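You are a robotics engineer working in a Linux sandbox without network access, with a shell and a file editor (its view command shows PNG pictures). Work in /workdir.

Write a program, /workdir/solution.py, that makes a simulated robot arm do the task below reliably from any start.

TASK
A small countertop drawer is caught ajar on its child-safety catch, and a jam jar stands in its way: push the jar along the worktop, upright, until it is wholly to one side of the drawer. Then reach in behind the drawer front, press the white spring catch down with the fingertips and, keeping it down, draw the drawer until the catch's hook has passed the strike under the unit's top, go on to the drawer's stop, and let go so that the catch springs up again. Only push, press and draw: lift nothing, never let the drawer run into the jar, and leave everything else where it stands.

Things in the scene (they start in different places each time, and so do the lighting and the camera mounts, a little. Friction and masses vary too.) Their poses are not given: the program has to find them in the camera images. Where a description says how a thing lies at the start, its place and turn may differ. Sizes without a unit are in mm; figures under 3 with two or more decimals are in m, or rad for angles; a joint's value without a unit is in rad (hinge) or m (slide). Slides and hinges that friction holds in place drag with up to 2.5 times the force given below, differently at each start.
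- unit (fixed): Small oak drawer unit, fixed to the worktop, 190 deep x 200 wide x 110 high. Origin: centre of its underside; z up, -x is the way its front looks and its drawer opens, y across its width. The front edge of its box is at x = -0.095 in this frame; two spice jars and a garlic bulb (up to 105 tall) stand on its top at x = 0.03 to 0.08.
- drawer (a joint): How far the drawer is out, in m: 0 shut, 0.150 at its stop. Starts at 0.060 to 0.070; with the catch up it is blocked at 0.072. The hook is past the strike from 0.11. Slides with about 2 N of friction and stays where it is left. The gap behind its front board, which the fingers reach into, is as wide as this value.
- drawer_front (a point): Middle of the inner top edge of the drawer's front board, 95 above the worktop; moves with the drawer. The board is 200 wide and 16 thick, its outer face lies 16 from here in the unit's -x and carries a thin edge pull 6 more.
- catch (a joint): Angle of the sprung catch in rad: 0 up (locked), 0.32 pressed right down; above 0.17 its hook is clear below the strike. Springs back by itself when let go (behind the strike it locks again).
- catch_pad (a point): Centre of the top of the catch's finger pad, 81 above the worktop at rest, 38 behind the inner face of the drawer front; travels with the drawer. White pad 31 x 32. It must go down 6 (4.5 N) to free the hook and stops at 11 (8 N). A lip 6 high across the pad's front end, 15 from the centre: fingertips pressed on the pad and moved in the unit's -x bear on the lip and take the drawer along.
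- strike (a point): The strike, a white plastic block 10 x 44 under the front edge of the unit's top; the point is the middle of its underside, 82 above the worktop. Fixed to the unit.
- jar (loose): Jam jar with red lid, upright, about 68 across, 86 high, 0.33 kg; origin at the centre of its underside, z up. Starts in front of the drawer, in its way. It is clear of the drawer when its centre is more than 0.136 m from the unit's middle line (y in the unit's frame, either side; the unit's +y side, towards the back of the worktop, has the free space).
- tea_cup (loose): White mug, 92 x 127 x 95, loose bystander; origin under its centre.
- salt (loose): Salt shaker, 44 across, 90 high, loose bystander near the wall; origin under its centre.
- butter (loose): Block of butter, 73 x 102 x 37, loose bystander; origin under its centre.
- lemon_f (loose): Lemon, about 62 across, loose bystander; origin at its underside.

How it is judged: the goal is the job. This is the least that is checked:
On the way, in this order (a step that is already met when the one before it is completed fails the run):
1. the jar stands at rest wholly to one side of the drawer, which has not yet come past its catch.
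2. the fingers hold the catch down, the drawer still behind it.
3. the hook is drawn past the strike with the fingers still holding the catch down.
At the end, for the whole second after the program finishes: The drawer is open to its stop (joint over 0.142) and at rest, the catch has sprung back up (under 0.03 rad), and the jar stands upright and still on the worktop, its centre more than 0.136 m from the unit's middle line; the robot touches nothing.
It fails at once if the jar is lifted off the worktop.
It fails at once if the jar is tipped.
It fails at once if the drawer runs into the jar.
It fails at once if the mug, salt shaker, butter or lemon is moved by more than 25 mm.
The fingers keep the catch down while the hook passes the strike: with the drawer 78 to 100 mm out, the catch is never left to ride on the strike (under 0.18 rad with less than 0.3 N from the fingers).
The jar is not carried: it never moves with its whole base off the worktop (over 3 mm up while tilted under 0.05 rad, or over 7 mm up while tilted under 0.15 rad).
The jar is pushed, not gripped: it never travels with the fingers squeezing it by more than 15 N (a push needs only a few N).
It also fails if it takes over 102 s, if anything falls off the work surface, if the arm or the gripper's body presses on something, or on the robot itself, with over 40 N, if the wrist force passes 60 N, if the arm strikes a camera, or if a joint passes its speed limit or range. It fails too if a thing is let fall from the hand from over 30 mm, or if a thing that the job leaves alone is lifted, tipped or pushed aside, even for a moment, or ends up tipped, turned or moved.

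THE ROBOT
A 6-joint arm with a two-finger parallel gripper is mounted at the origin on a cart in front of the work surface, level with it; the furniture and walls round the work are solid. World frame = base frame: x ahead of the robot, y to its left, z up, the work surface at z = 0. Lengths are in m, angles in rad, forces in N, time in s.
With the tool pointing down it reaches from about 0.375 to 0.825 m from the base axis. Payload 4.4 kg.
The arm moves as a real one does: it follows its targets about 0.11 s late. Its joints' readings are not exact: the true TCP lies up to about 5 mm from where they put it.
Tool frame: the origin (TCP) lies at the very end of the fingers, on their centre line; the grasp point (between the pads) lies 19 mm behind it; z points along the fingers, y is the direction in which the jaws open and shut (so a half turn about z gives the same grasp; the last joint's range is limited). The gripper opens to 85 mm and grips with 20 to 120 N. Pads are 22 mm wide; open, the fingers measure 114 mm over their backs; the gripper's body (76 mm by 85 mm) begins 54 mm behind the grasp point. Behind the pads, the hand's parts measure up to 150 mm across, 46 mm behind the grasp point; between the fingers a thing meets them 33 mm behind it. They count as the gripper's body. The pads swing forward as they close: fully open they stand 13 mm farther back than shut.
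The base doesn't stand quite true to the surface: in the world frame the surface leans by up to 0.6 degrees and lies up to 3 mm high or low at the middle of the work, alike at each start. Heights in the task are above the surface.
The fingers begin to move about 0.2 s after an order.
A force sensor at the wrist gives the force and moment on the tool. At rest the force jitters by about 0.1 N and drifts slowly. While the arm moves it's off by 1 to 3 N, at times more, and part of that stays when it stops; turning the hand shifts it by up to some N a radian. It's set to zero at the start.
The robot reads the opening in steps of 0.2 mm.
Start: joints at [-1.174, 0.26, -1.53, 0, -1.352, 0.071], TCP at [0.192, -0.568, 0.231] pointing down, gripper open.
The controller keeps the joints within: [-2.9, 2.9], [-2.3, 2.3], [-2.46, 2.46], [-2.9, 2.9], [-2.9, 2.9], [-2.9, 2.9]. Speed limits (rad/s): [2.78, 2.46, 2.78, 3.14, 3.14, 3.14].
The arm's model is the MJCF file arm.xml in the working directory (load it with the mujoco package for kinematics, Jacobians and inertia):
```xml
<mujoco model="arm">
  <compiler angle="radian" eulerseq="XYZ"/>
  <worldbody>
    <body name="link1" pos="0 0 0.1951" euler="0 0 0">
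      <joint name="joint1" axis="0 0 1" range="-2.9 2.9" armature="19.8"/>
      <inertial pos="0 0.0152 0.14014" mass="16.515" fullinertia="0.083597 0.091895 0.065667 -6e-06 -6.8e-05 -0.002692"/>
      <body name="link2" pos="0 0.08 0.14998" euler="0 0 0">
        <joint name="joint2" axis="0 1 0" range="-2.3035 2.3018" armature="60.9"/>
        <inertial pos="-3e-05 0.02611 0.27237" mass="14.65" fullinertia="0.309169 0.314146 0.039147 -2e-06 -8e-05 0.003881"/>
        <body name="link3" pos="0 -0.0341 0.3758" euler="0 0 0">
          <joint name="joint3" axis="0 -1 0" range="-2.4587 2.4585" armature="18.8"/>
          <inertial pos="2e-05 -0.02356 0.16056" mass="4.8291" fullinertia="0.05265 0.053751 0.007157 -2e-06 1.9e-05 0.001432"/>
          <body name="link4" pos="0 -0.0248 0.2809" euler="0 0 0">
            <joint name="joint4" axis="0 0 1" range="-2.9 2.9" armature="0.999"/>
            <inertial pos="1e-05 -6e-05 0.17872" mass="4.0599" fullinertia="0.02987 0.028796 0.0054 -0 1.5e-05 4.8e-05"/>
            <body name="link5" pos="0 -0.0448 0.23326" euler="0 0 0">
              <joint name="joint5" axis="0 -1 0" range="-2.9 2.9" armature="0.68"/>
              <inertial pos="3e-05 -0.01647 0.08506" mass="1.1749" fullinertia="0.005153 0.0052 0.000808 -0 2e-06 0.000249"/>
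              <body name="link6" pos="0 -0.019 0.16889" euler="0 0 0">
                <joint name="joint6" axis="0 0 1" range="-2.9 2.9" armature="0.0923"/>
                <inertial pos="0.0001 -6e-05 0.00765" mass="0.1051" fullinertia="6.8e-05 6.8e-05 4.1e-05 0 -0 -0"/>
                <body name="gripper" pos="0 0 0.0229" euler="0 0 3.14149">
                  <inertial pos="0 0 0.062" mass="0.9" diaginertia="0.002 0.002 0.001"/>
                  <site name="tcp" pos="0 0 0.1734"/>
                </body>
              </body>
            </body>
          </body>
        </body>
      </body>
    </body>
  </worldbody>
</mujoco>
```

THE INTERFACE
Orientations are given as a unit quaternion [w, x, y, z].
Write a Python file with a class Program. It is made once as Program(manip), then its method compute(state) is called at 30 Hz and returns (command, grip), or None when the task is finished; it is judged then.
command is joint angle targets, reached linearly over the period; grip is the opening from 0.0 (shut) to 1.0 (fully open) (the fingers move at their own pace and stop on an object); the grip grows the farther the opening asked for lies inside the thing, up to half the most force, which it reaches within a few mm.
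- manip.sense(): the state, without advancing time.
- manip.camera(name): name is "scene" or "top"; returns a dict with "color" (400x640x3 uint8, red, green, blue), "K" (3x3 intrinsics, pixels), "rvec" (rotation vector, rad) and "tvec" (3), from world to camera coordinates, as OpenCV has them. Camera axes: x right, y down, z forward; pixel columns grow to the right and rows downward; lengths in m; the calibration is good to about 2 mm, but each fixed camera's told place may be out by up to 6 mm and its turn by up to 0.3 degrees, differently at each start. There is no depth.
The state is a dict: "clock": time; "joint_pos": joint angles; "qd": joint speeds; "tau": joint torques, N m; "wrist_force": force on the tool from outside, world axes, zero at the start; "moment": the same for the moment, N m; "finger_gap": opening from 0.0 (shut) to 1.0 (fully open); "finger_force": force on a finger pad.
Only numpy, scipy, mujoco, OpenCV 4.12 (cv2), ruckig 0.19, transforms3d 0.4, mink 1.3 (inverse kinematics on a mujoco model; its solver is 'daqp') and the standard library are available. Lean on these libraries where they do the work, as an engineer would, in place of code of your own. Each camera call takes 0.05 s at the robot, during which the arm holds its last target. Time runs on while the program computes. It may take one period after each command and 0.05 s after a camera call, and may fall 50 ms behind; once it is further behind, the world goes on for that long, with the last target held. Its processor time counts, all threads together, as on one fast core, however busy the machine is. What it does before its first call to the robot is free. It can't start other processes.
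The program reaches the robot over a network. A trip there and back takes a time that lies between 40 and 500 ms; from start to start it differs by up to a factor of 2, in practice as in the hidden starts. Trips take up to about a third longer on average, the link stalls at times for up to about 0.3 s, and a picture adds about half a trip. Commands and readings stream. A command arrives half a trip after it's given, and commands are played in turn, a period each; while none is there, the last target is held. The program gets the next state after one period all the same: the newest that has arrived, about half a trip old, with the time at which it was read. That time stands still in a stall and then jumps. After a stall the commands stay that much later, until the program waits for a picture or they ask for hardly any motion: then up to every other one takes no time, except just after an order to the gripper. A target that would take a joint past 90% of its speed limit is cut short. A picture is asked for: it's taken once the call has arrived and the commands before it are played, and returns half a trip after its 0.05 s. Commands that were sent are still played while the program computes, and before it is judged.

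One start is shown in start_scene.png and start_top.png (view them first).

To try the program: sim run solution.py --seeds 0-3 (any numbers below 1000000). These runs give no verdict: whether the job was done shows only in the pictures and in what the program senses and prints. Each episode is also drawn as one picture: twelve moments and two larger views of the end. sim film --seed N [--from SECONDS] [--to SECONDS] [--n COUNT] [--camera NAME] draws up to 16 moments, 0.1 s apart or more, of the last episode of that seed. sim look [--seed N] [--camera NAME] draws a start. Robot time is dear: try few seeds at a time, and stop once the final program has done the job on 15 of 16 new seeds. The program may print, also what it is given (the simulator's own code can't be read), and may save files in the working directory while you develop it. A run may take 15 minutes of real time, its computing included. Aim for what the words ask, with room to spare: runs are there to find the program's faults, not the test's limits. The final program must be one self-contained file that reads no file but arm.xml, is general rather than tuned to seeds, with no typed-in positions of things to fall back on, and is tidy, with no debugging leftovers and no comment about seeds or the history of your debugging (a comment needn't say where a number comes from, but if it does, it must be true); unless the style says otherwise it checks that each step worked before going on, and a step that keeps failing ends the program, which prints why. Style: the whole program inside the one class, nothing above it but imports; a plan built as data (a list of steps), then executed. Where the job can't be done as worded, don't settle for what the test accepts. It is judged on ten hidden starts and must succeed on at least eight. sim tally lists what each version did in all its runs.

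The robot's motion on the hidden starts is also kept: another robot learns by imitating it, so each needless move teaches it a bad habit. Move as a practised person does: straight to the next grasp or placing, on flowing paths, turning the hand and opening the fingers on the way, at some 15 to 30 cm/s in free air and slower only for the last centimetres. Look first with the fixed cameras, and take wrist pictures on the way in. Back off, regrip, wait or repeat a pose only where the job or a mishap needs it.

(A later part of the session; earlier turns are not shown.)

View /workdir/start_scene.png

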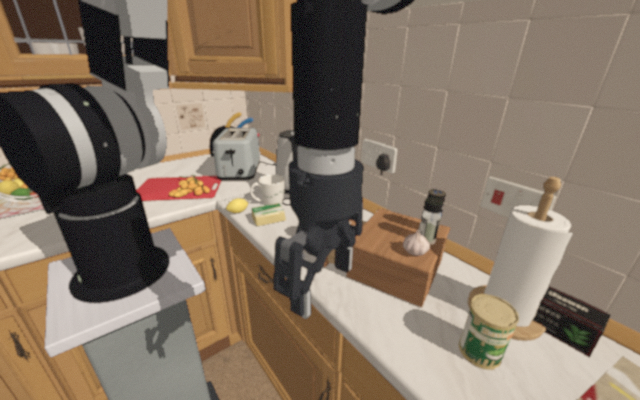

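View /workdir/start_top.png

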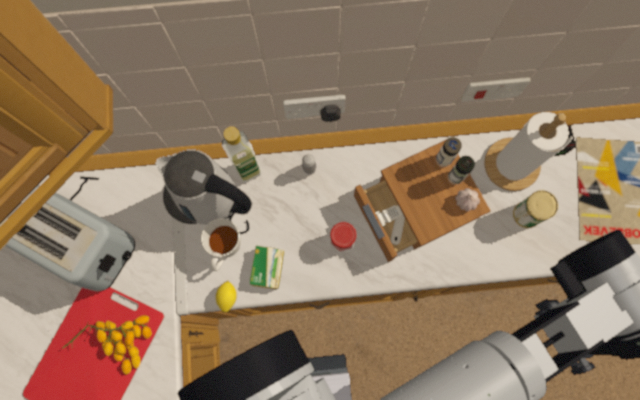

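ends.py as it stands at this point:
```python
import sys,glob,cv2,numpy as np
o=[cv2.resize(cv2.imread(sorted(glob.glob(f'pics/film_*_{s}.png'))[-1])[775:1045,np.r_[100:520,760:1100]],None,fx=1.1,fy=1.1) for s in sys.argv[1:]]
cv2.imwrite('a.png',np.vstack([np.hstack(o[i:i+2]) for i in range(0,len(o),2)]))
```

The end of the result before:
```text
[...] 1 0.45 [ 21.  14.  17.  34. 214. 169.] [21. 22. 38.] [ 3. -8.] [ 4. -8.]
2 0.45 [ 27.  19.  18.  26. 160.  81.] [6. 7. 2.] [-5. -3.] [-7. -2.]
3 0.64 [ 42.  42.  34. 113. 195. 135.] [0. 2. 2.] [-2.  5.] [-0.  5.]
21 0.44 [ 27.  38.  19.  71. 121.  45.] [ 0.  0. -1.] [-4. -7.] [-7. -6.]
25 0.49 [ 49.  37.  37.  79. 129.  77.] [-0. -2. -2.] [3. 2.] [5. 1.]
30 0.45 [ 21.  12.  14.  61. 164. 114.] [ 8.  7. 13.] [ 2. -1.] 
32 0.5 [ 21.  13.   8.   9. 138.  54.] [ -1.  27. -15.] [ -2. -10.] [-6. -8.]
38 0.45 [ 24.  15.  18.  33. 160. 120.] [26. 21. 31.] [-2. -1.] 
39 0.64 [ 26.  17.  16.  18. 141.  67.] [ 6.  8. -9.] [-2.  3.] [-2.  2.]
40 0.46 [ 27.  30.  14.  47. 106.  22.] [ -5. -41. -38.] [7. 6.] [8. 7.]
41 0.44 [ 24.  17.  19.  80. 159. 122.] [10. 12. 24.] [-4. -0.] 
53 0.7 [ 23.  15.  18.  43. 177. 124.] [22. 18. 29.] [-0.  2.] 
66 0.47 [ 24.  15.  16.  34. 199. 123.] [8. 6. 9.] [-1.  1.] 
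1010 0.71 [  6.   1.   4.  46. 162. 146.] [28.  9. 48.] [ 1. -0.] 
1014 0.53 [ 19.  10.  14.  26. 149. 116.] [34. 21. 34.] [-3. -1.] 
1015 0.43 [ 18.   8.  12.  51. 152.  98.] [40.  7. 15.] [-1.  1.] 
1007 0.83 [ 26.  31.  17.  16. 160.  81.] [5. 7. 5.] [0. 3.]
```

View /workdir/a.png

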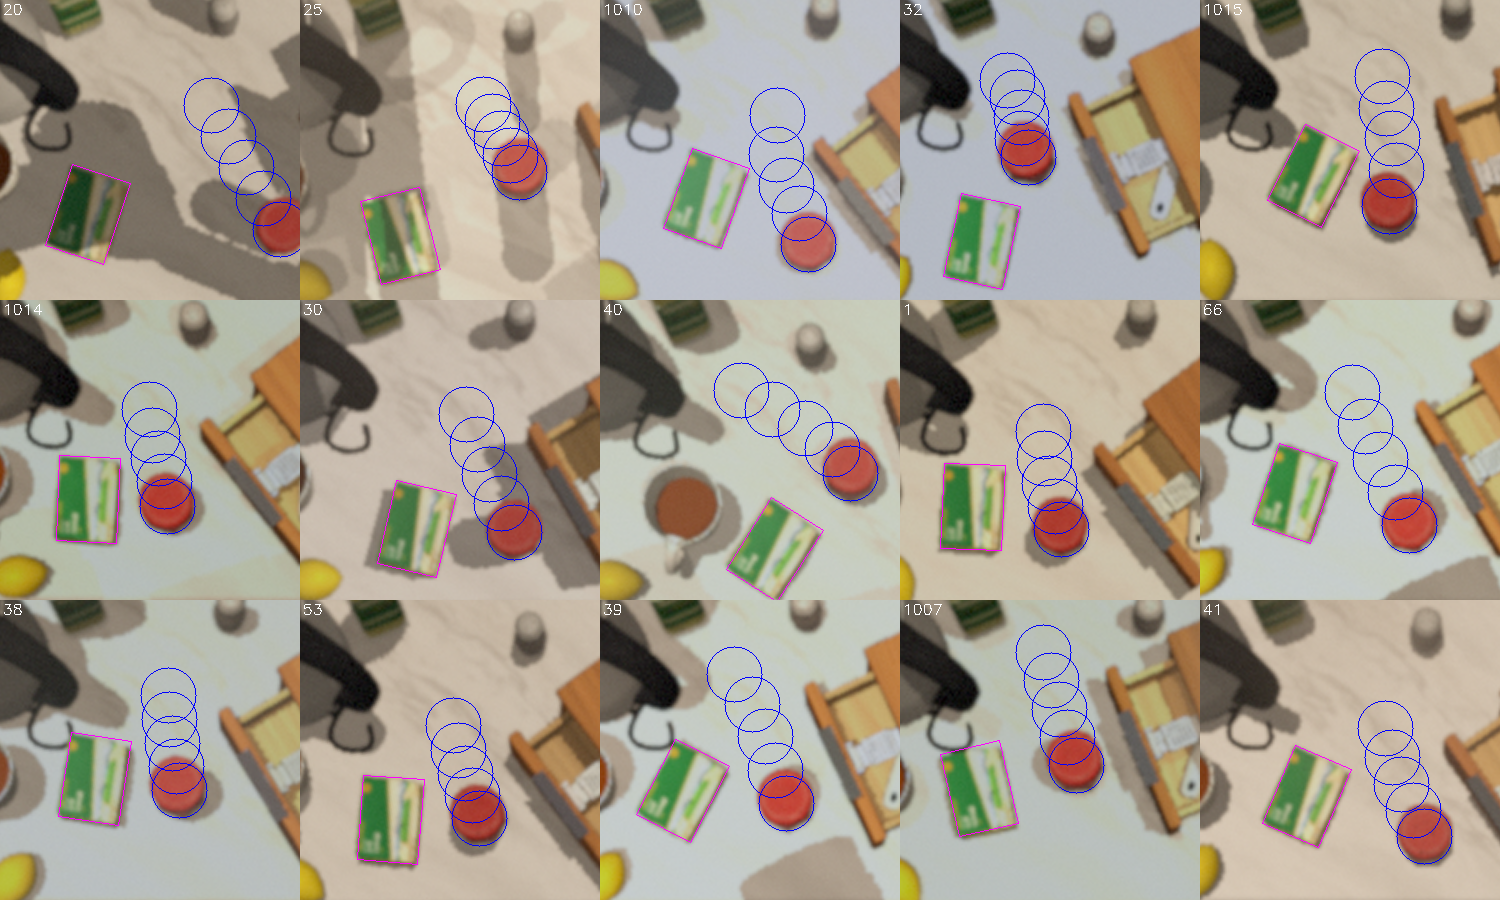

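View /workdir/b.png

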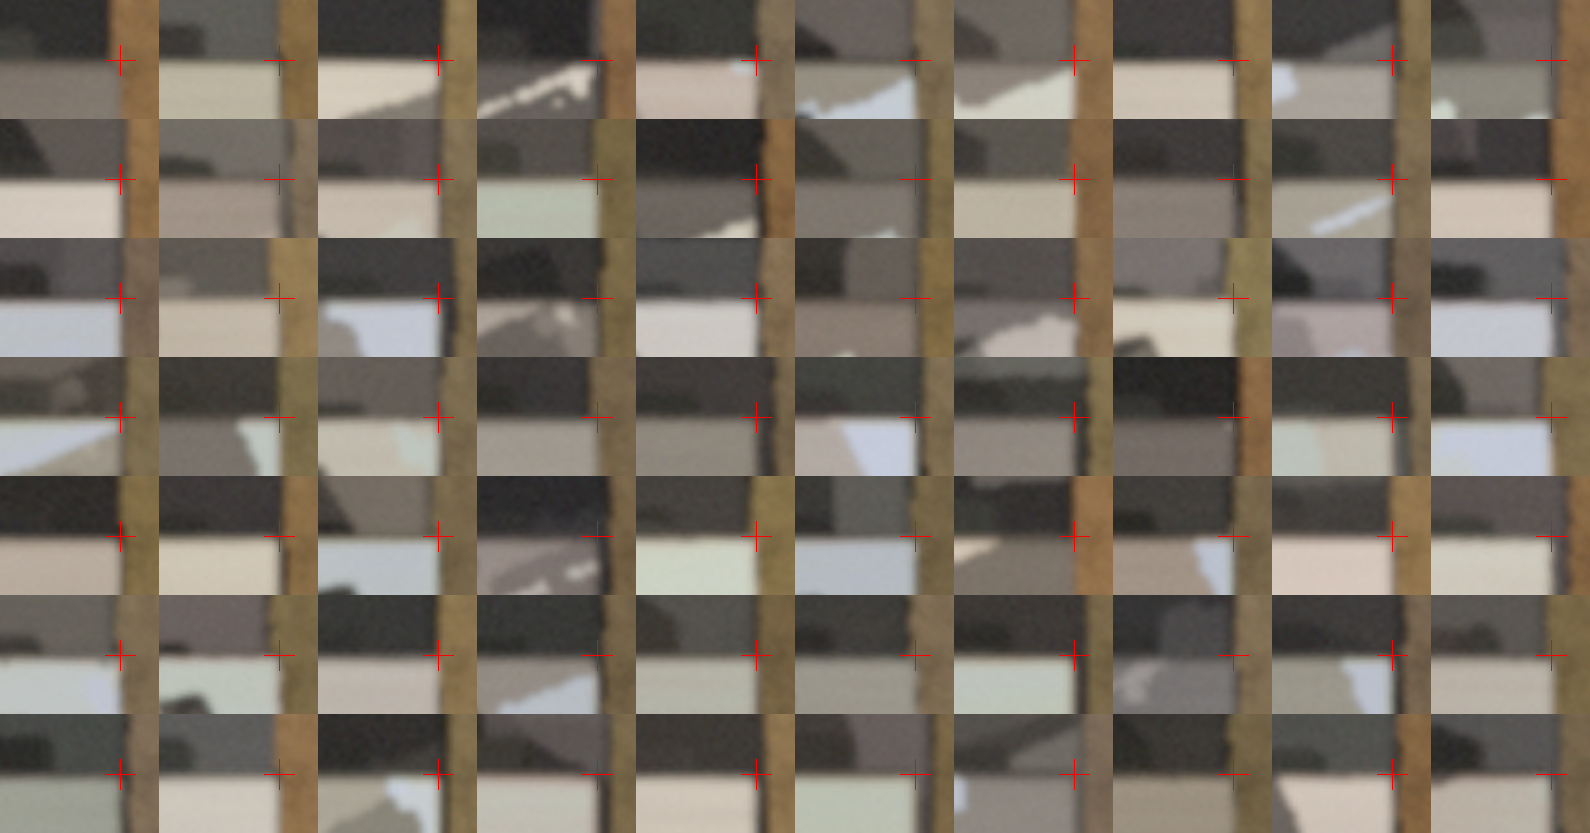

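```bash
cd /workdir; cat > by.py <<'E'
# start frame against the closest-matching of several later replay frames, so the arm and its shadow drop out
import sys,subprocess,cv2,numpy as np
def film(s,a,b,n):
    im=cv2.imread(subprocess.check_output(f'sim film --seed {s} --from {a} --to {b} --n {n} --camera top',shell=True,text=True).split()[-1]);H,W=im.shape[:2]
    return [im[:H//2,:W//2],im[:H//2,W//2:],im[H//2:,:W//2],im[H//2:,W//2:]][:n]
o=[]
for s in sys.argv[1:]:
    F=film(s,0,15,3)+film(s,6.9,9.0,4);d=np.min([cv2.absdiff(F[0],f).max(2) for f in F[1:]],0)
    a=F[0].copy();a[d>25]=(255,0,0);a=cv2.resize(a[135:320,165:350],None,fx=2.2,fy=2.2);cv2.putText(a,s,(4,20),0,.7,(0,0,255),2);o.append(a)
o+=[o[0]*0]*(-len(o)%4)
cv2.imwrite('b.png',np.vstack([np.hstack(o[i:i+4]) for i in range(0,len(o),4)]))
E
for s in 1010 1014-1015; do sim run solution.py --seeds $s | grep -v drawn; done; python by.py 1010 1014 1015
```

View /workdir/b.png

```text
seed 1010: ran (17.24 s, 0.56 s of it while the program computed)
  peaks (forces smoothed over 0.04 s; joint_speed as a share of its limit): {'wrist_N': 11.27, 'joint_speed': 0.29}
1 run
seed 1014: ran (16.04 s, 0.33 s of it while the program computed)
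  peaks (forces smoothed over 0.04 s; joint_speed as a share of its limit): {'wrist_N': 18.4, 'joint_speed': 0.28}
seed 1015: ran (16.97 s, 0.34 s of it while the program computed)
  peaks (forces smoothed over 0.04 s; joint_speed as a share of its limit): {'wrist_N': 17.23, 'joint_speed': 0.37}
2 run
```

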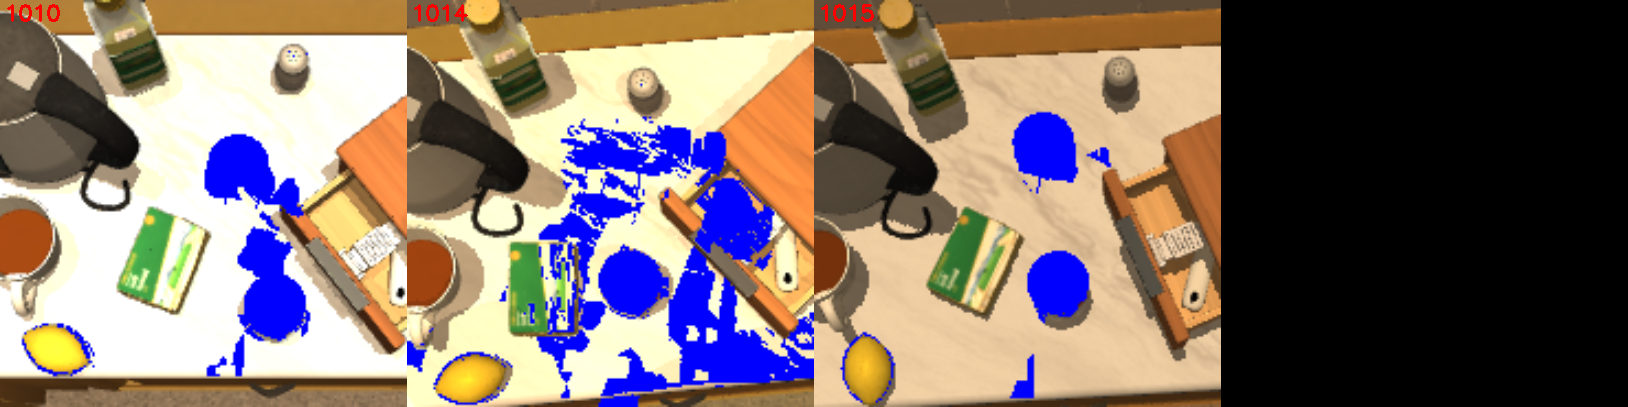

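```bash
cd /workdir; python - <<'E'
s=open('by.py').read()
s=s.replace("    a=F[0].copy()","""    def g(f):
        f=f[200:320,170:300].astype(float);m=(f[...,1]>1.6*f[...,2])&(f[...,1]>1.4*f[...,0])&(f[...,1]>25);n,l,st,c=cv2.connectedComponentsWithStats(m.astype(np.uint8))
        return (st[1:,4].max(),c[1+st[1:,4].argmax()]) if n>1 else (0,np.zeros(2))
    a0,c0=g(F[0]);a1,c1=min(map(g,F[1:]),key=lambda k:abs(k[0]-a0));print(s,'butter area',a0,a1,'shift mm %.1f'%(2.4*np.linalg.norm(c1-c0)))
    a=F[0].copy()""")
open('by.py','w').write(s)
E
python by.py 1010 1014 1015; for r in 2000-2003 2004-2007 2008-2011 2012-2015; do sim run solution.py --seeds $r | grep -v drawn | tee o.txt; grep -qE "stopped|Giving|Error" o.txt && break; done; python by.py $(seq 2000 2015); python ends.py $(seq 2000 2015)
```

View /workdir/b.png

View /workdir/a.png

```text
1010 butter area 426 426 shift mm 0.0
1014 butter area 449 447 shift mm 0.2
1015 butter area 421 421 shift mm 0.0
seed 2000: ran (15.81 s, 0.38 s of it while the program computed)
  peaks (forces smoothed over 0.04 s; joint_speed as a share of its limit): {'wrist_N': 17.57, 'joint_speed': 0.42}
seed 2001: ran (16.97 s, 0.27 s of it while the program computed)
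  peaks (forces smoothed over 0.04 s; joint_speed as a share of its limit): {'wrist_N': 24.71, 'joint_speed': 0.43}
seed 2002: ran (17.65 s, 0.42 s of it while the program computed)
  peaks (forces smoothed over 0.04 s; joint_speed as a share of its limit): {'wrist_N': 16.45, 'joint_speed': 0.4}
seed 2003: ran (17.92 s, 0.56 s of it while the program computed)
  peaks (forces smoothed over 0.04 s; joint_speed as a share of its limit): {'wrist_N': 18.92, 'joint_speed': 0.37}
4 run
seed 2004: ran (16.74 s, 0.38 s of it while the program computed)
  peaks (forces smoothed over 0.04 s; joint_speed as a share of its limit): {'wrist_N': 20.36, 'joint_speed': 0.4}
seed 2005: ran (16.54 s, 0.38 s of it while the program computed)
  peaks (forces smoothed over 0.04 s; joint_speed as a share of its limit): {'wrist_N': 29.31, 'joint_speed': 0.44}
seed 2006: ran (17.67 s, 0.32 s of it while the program computed)
  peaks (forces smoothed over 0.04 s; joint_speed as a share of its limit): {'wrist_N': 18.85, 'joint_speed': 0.43}
seed 2007: ran (16.65 s, 0.35 s of it while the program computed)
  peaks (forces smoothed over 0.04 s; joint_speed as a share of its limit): {'wrist_N': 29.94, 'joint_speed': 0.43}
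4 run
seed 2008: ran (16.45 s, 0.29 s of it while the program computed)
  peaks (forces smoothed over 0.04 s; joint_speed as a share of its limit): {'wrist_N': 14.34, 'joint_speed': 0.4}
seed 2009: ran (16.01 s, 0.41 s of it while the program computed)
  peaks (forces smoothed over 0.04 s; joint_speed as a share of its limit): {'wrist_N': 25.13, 'joint_speed': 0.47}
seed 2010: ran (16.73 s, 0.39 s of it while the program computed)
  peaks (forces smoothed over 0.04 s; joint_speed as a share of its limit): {'wrist_N': 24.28, 'joint_speed': 0.46}
seed 2011: ran (17.36 s, 0.32 s of it while the program computed)
  peaks (forces smoothed over 0.04 s; joint_speed as a share of its limit): {'wrist_N': 15.87, 'joint_speed': 0.41}
4 run
seed 2012: ran (16.29 s, 0.46 s of it while the program computed)
  peaks (forces smoothed over 0.04 s; joint_speed as a share of its limit): {'wrist_N': 16.93, 'joint_speed': 0.39}
seed 2013: ran (15.86 s, 0.22 s of it while the program computed)
  peaks (forces smoothed over 0.04 s; joint_speed as a share of its limit): {'wrist_N': 17.56, 'joint_speed': 0.39}
seed 2014: ran (16.48 s, 0.53 s of it while the program computed)
  peaks (forces smoothed over 0.04 s; joint_speed as a share of its limit): {'wrist_N': 14.25, 'joint_speed': 0.39}
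seed 2015: ran (16.67 s, 0.28 s of it while the program computed)
  peaks (forces smoothed over 0.04 s; joint_speed as a share of its limit): {'wrist_N': 24.21, 'joint_speed': 0.43}
4 run
2000 butter area 440 440 shift mm 0.0
2001 butter area 435 435 shift mm 0.0
2002 butter area 423 423 shift mm 0.0
2003 butter area 425 425 shift mm 0.0
2004 butter area 438 438 shift mm 0.0
2005 butter area 450 450 shift mm 0.0
2006 butter area 440 440 shift mm 0.0
2007 butter area 439 439 shift mm 0.0
2008 butter area 432 432 shift mm 0.0
2009 butter area 451 451 shift mm 0.0
2010 butter area 439 439 shift mm 0.0
2011 butter area 444 444 shift mm 0.0
2012 butter area 441 441 shift mm 0.0
2013 butter area 435 435 shift mm 0.0
2014 butter area 430 430 shift mm 0.0
2015 butter area 435 435 shift mm 0.0
```

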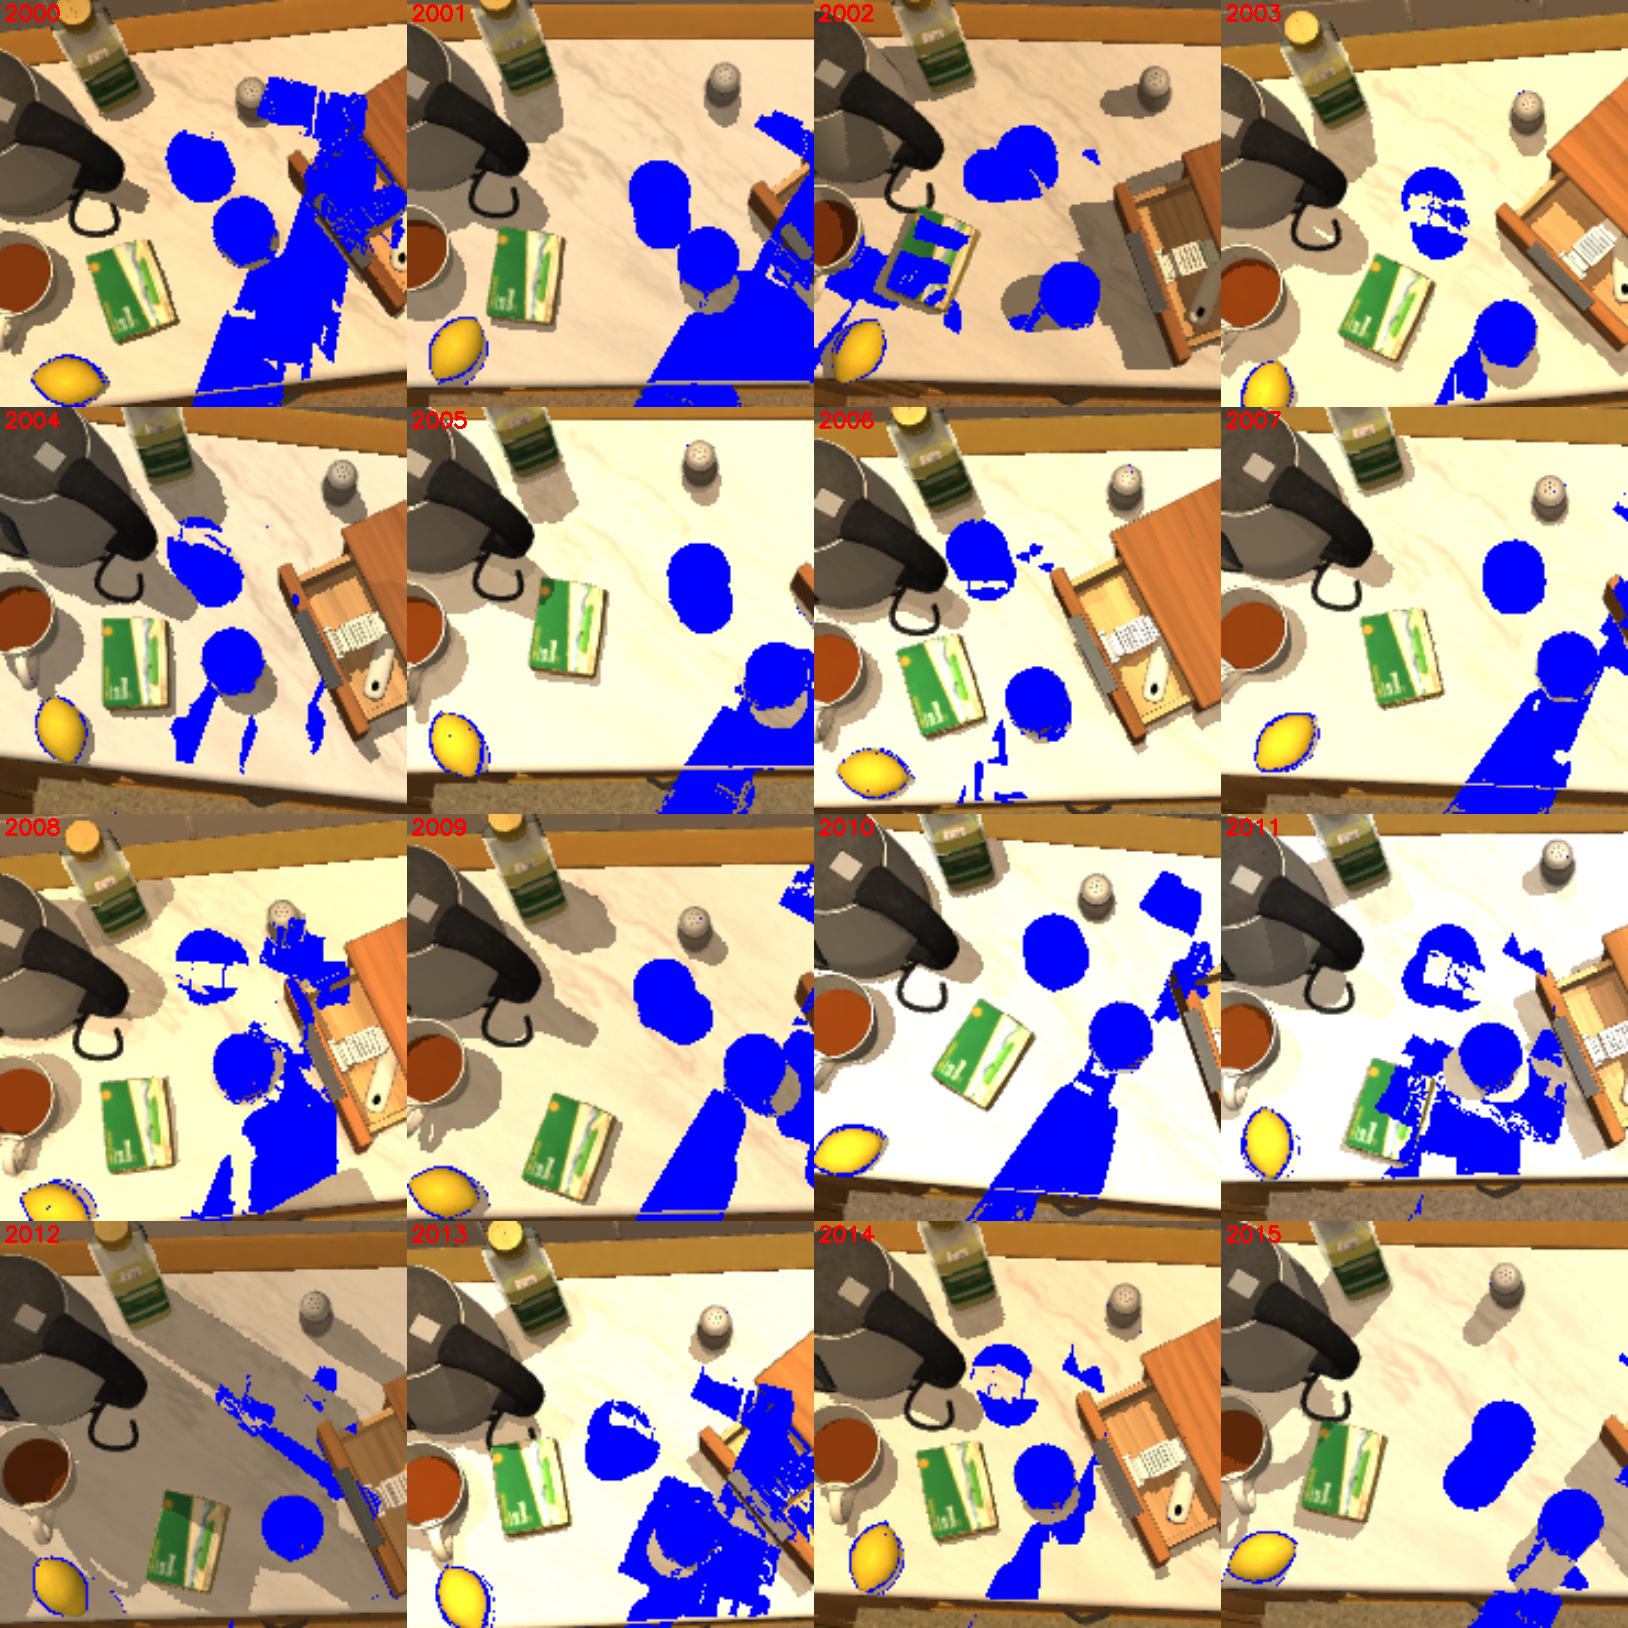

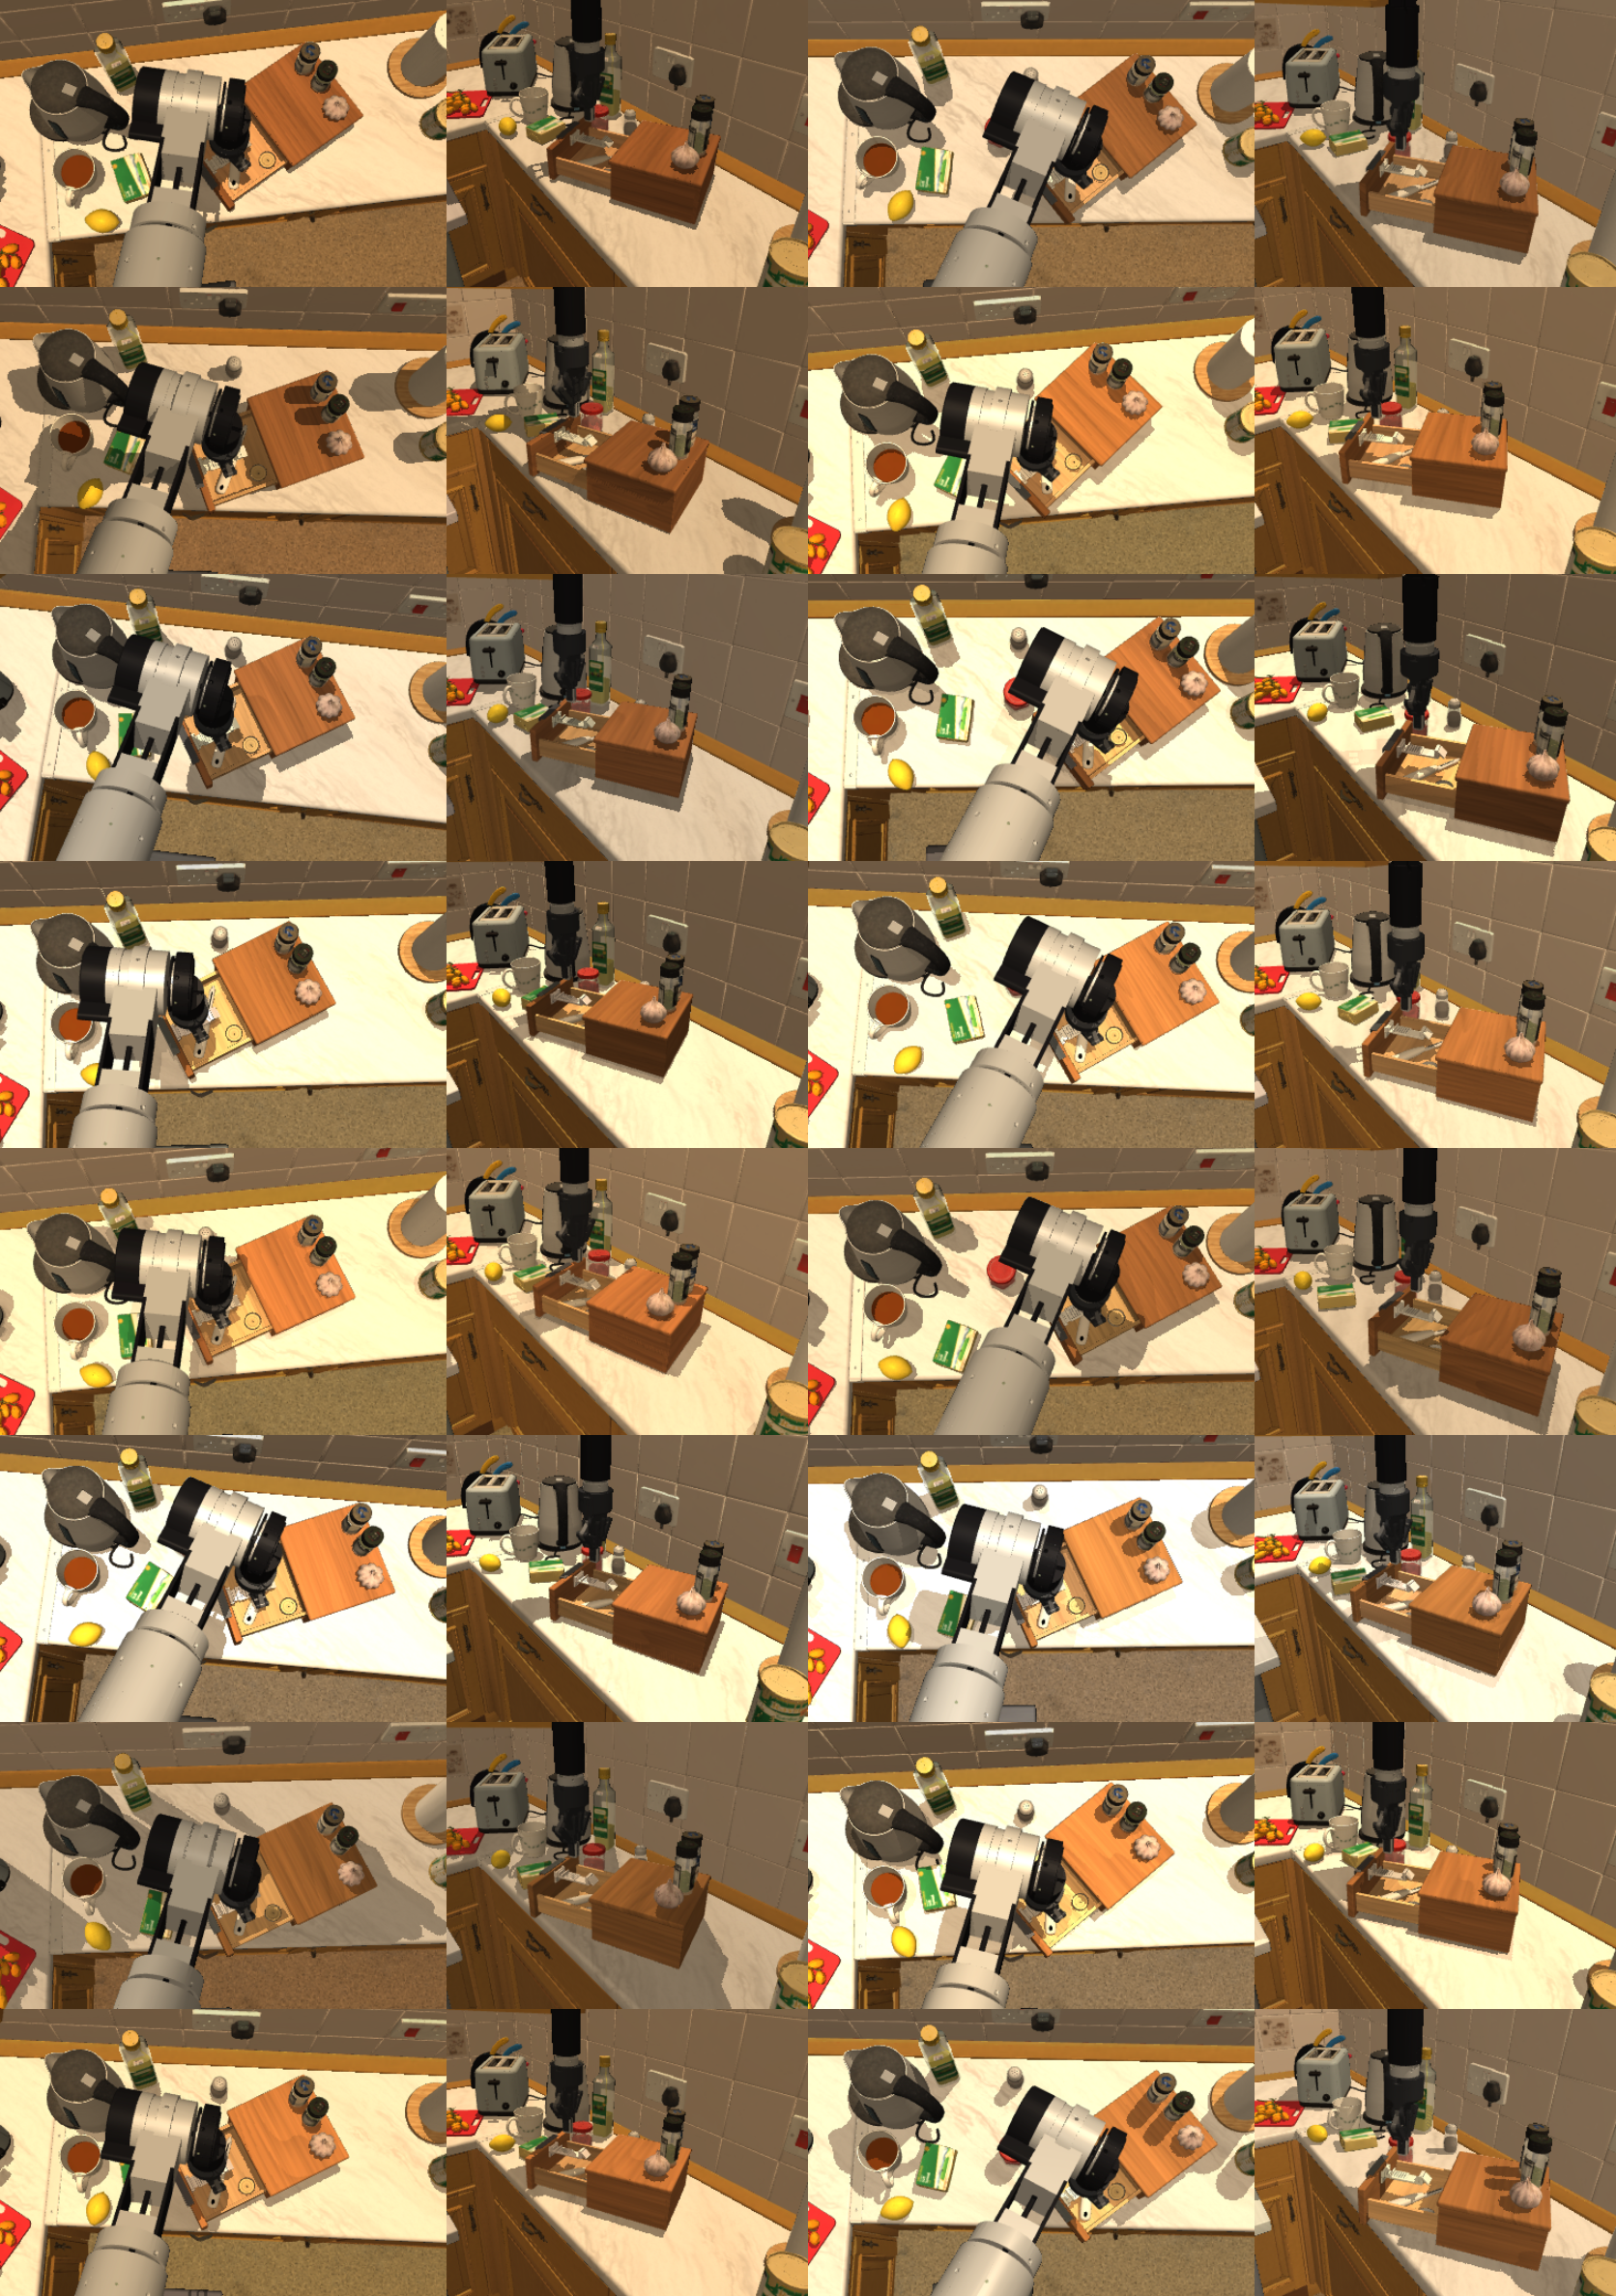

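```bash
cd /workdir; python - <<'E'
import subprocess,cv2,numpy as np
o=[]
for s in (2003,2004,2006,2014,2011,2012,1014,1015):
    im=cv2.imread(subprocess.check_output(f'sim film --seed {s} --from 9.5 --to 15.8 --n 2 --camera scene',shell=True,text=True).split()[-1]);H,W=im.shape[:2];w=W//2
    c=[cv2.resize(a[int(.4*H):int(.66*H),int(.31*w):int(.31*w+.26*H)],(270,270),interpolation=cv2.INTER_CUBIC) for a in (im[:,:w],im[:,w:])]
    o.append(np.hstack(c+[cv2.convertScaleAbs(cv2.absdiff(*c),alpha=3)]))
cv2.imwrite('a.png',np.vstack([np.hstack(o[i:i+2]) for i in range(0,8,2)]))
E
sim tally | tail -1; python -m pyflakes solution.py 2>/dev/null; for c in $(grep -oE "\b[A-Z_]{3,}\b" solution.py | sort -u); do [ $(grep -c "self.$c\b" solution.py) = 0 ] && echo unused $c; done; grep -n "#" solution.py | grep -v -- "----"
```

View /workdir/a.png

```text
version 11, solution.py as it stands: 19 runs, on seeds 1010,1014-1015,2000-2015; peak wrist force 30 N, highest fall 0 mm, largest shift of a thing to be left alone 90 mm
unused BORDER_REPLICATE
unused INTER_LINEAR
unused TCP
17:    # The things
19:    TOP_HALF_DEPTH, TOP_HALF_WIDTH = 0.097, 0.104   # the top overhangs the box a little
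24:    LIP_OFFSET = 0.023                              # from the board's inner face
29:    # The robot
31:    PLATE_CORNER = np.array([0.150, -0.160])        # front right, of the plate that the arm stands on
33:    WRIST_HEIGHT, WRIST_OVERHANG = 0.365, 0.157     # above the TCP, and to its left seen from the base
34:    FINGER_HALF_SPAN, KNUCKLE_HALF_SPAN, KNUCKLE_HEIGHT = 0.042, 0.065, 0.150   # while pushing
36:    # The motion
41:    TRIES, PATIENCE = 3, 240                        # per step; periods spent feeling for a contact
44:    DRAW_RISE = 0.002                               # the hand sinks a little when it starts to draw
45:    SEAT_TOLERANCE = 0.012                          # between where the jar was left and where it is seen
47:    # The forces
48:    TOUCH_FORCE, SOLID_FORCE = 0.2, 25.0            # on a finger; at the wrist
49:    STOP_FORCE = 3.5                                # over and above the drawer's drag
50:    PAD_SOFTEST, PAD_STIFFEST = 700.0, 1700.0       # N/m, at the back of the pad and beside its lip
51:    FREED_WORK, PRESSED_WORK = 0.042, 0.060         # force times depth; the hook clears at 4.5 N x 6 mm
53:    # The plan view of the worktop
55:    BLACK = 0.4                                     # as a share of the worktop's brightness
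56:    EDGE_BLEED = 0.001                              # blur widens a coloured area by this much
69:        self.hand_offset = np.zeros(2)              # where the arm puts a place, less where the camera does
186:                if too_high:                                        # on the lip, or else on the unit's top
206:        # The softer the pad felt, the farther the fingers can slide on it before they bear on the lip.
229:            slack = drawn() + 0.0055 - (self.pose - start) @ out     # readings come late: never lead them by much
389:        for _ in range(self.PATIENCE):                      # until the readings have caught up
430:            shaded = np.percentile(strip, 15, axis=0)       # leaves out streaks of light
465:        for yaw in np.radians(np.arange(-180, 0, 3)):   # its +y side looks away from the robot
```

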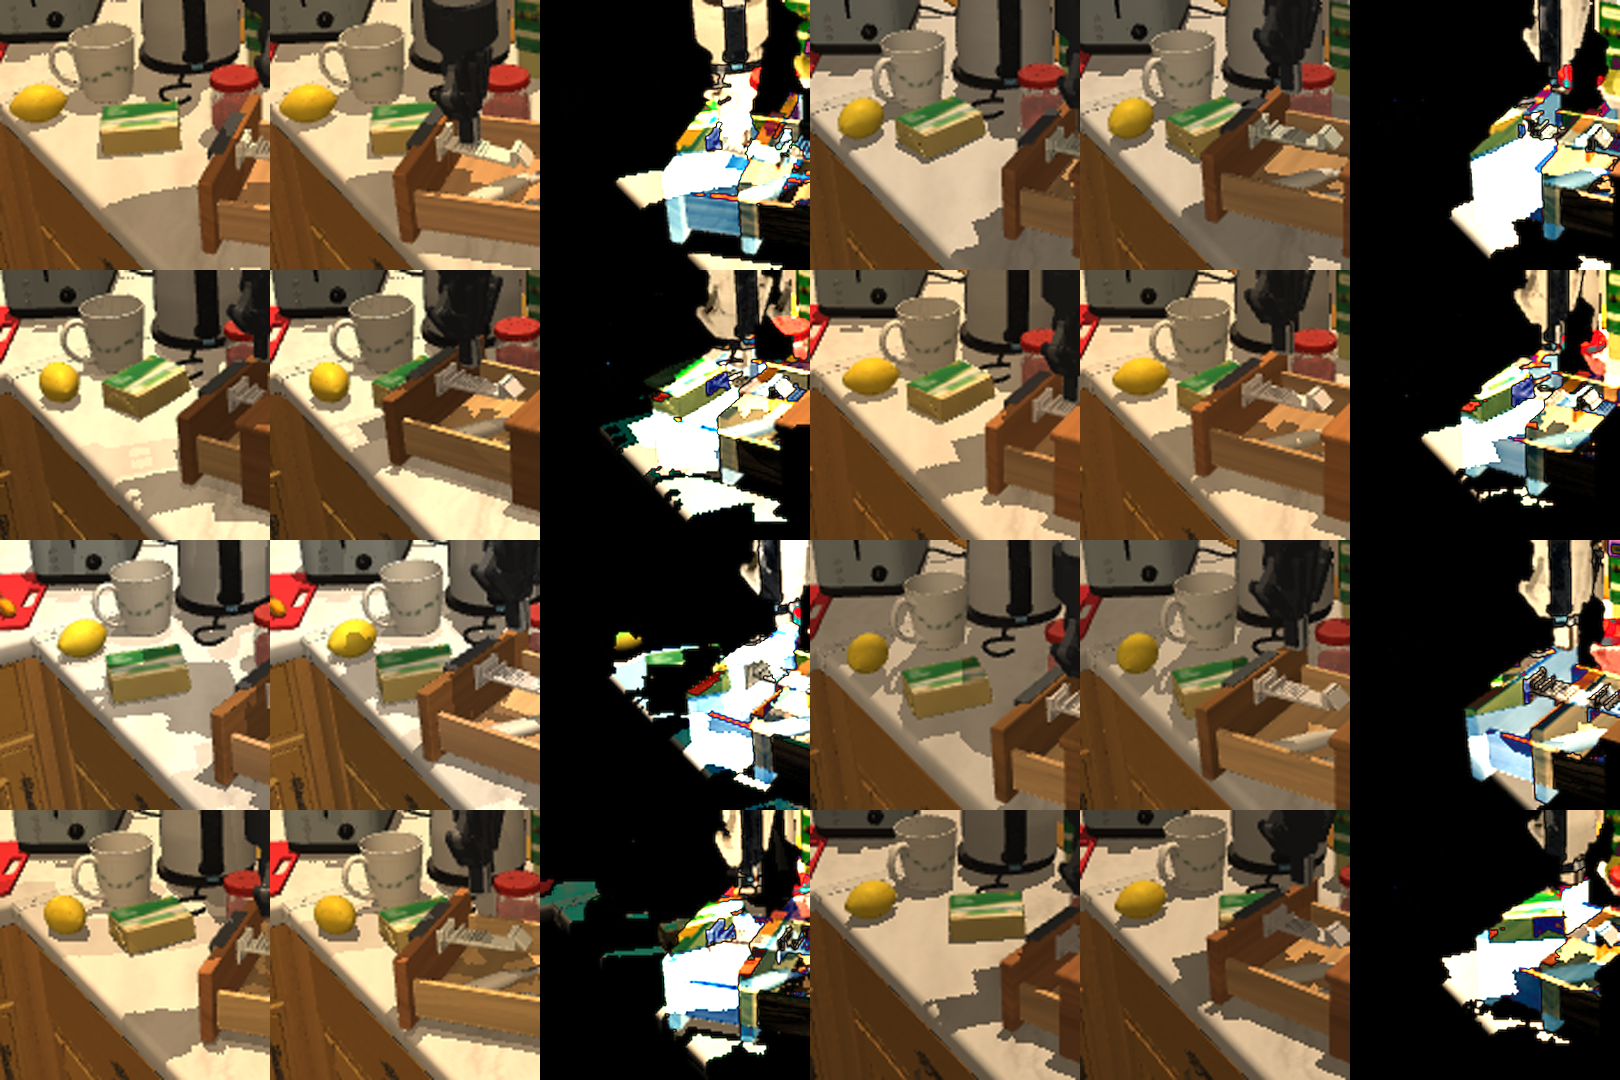

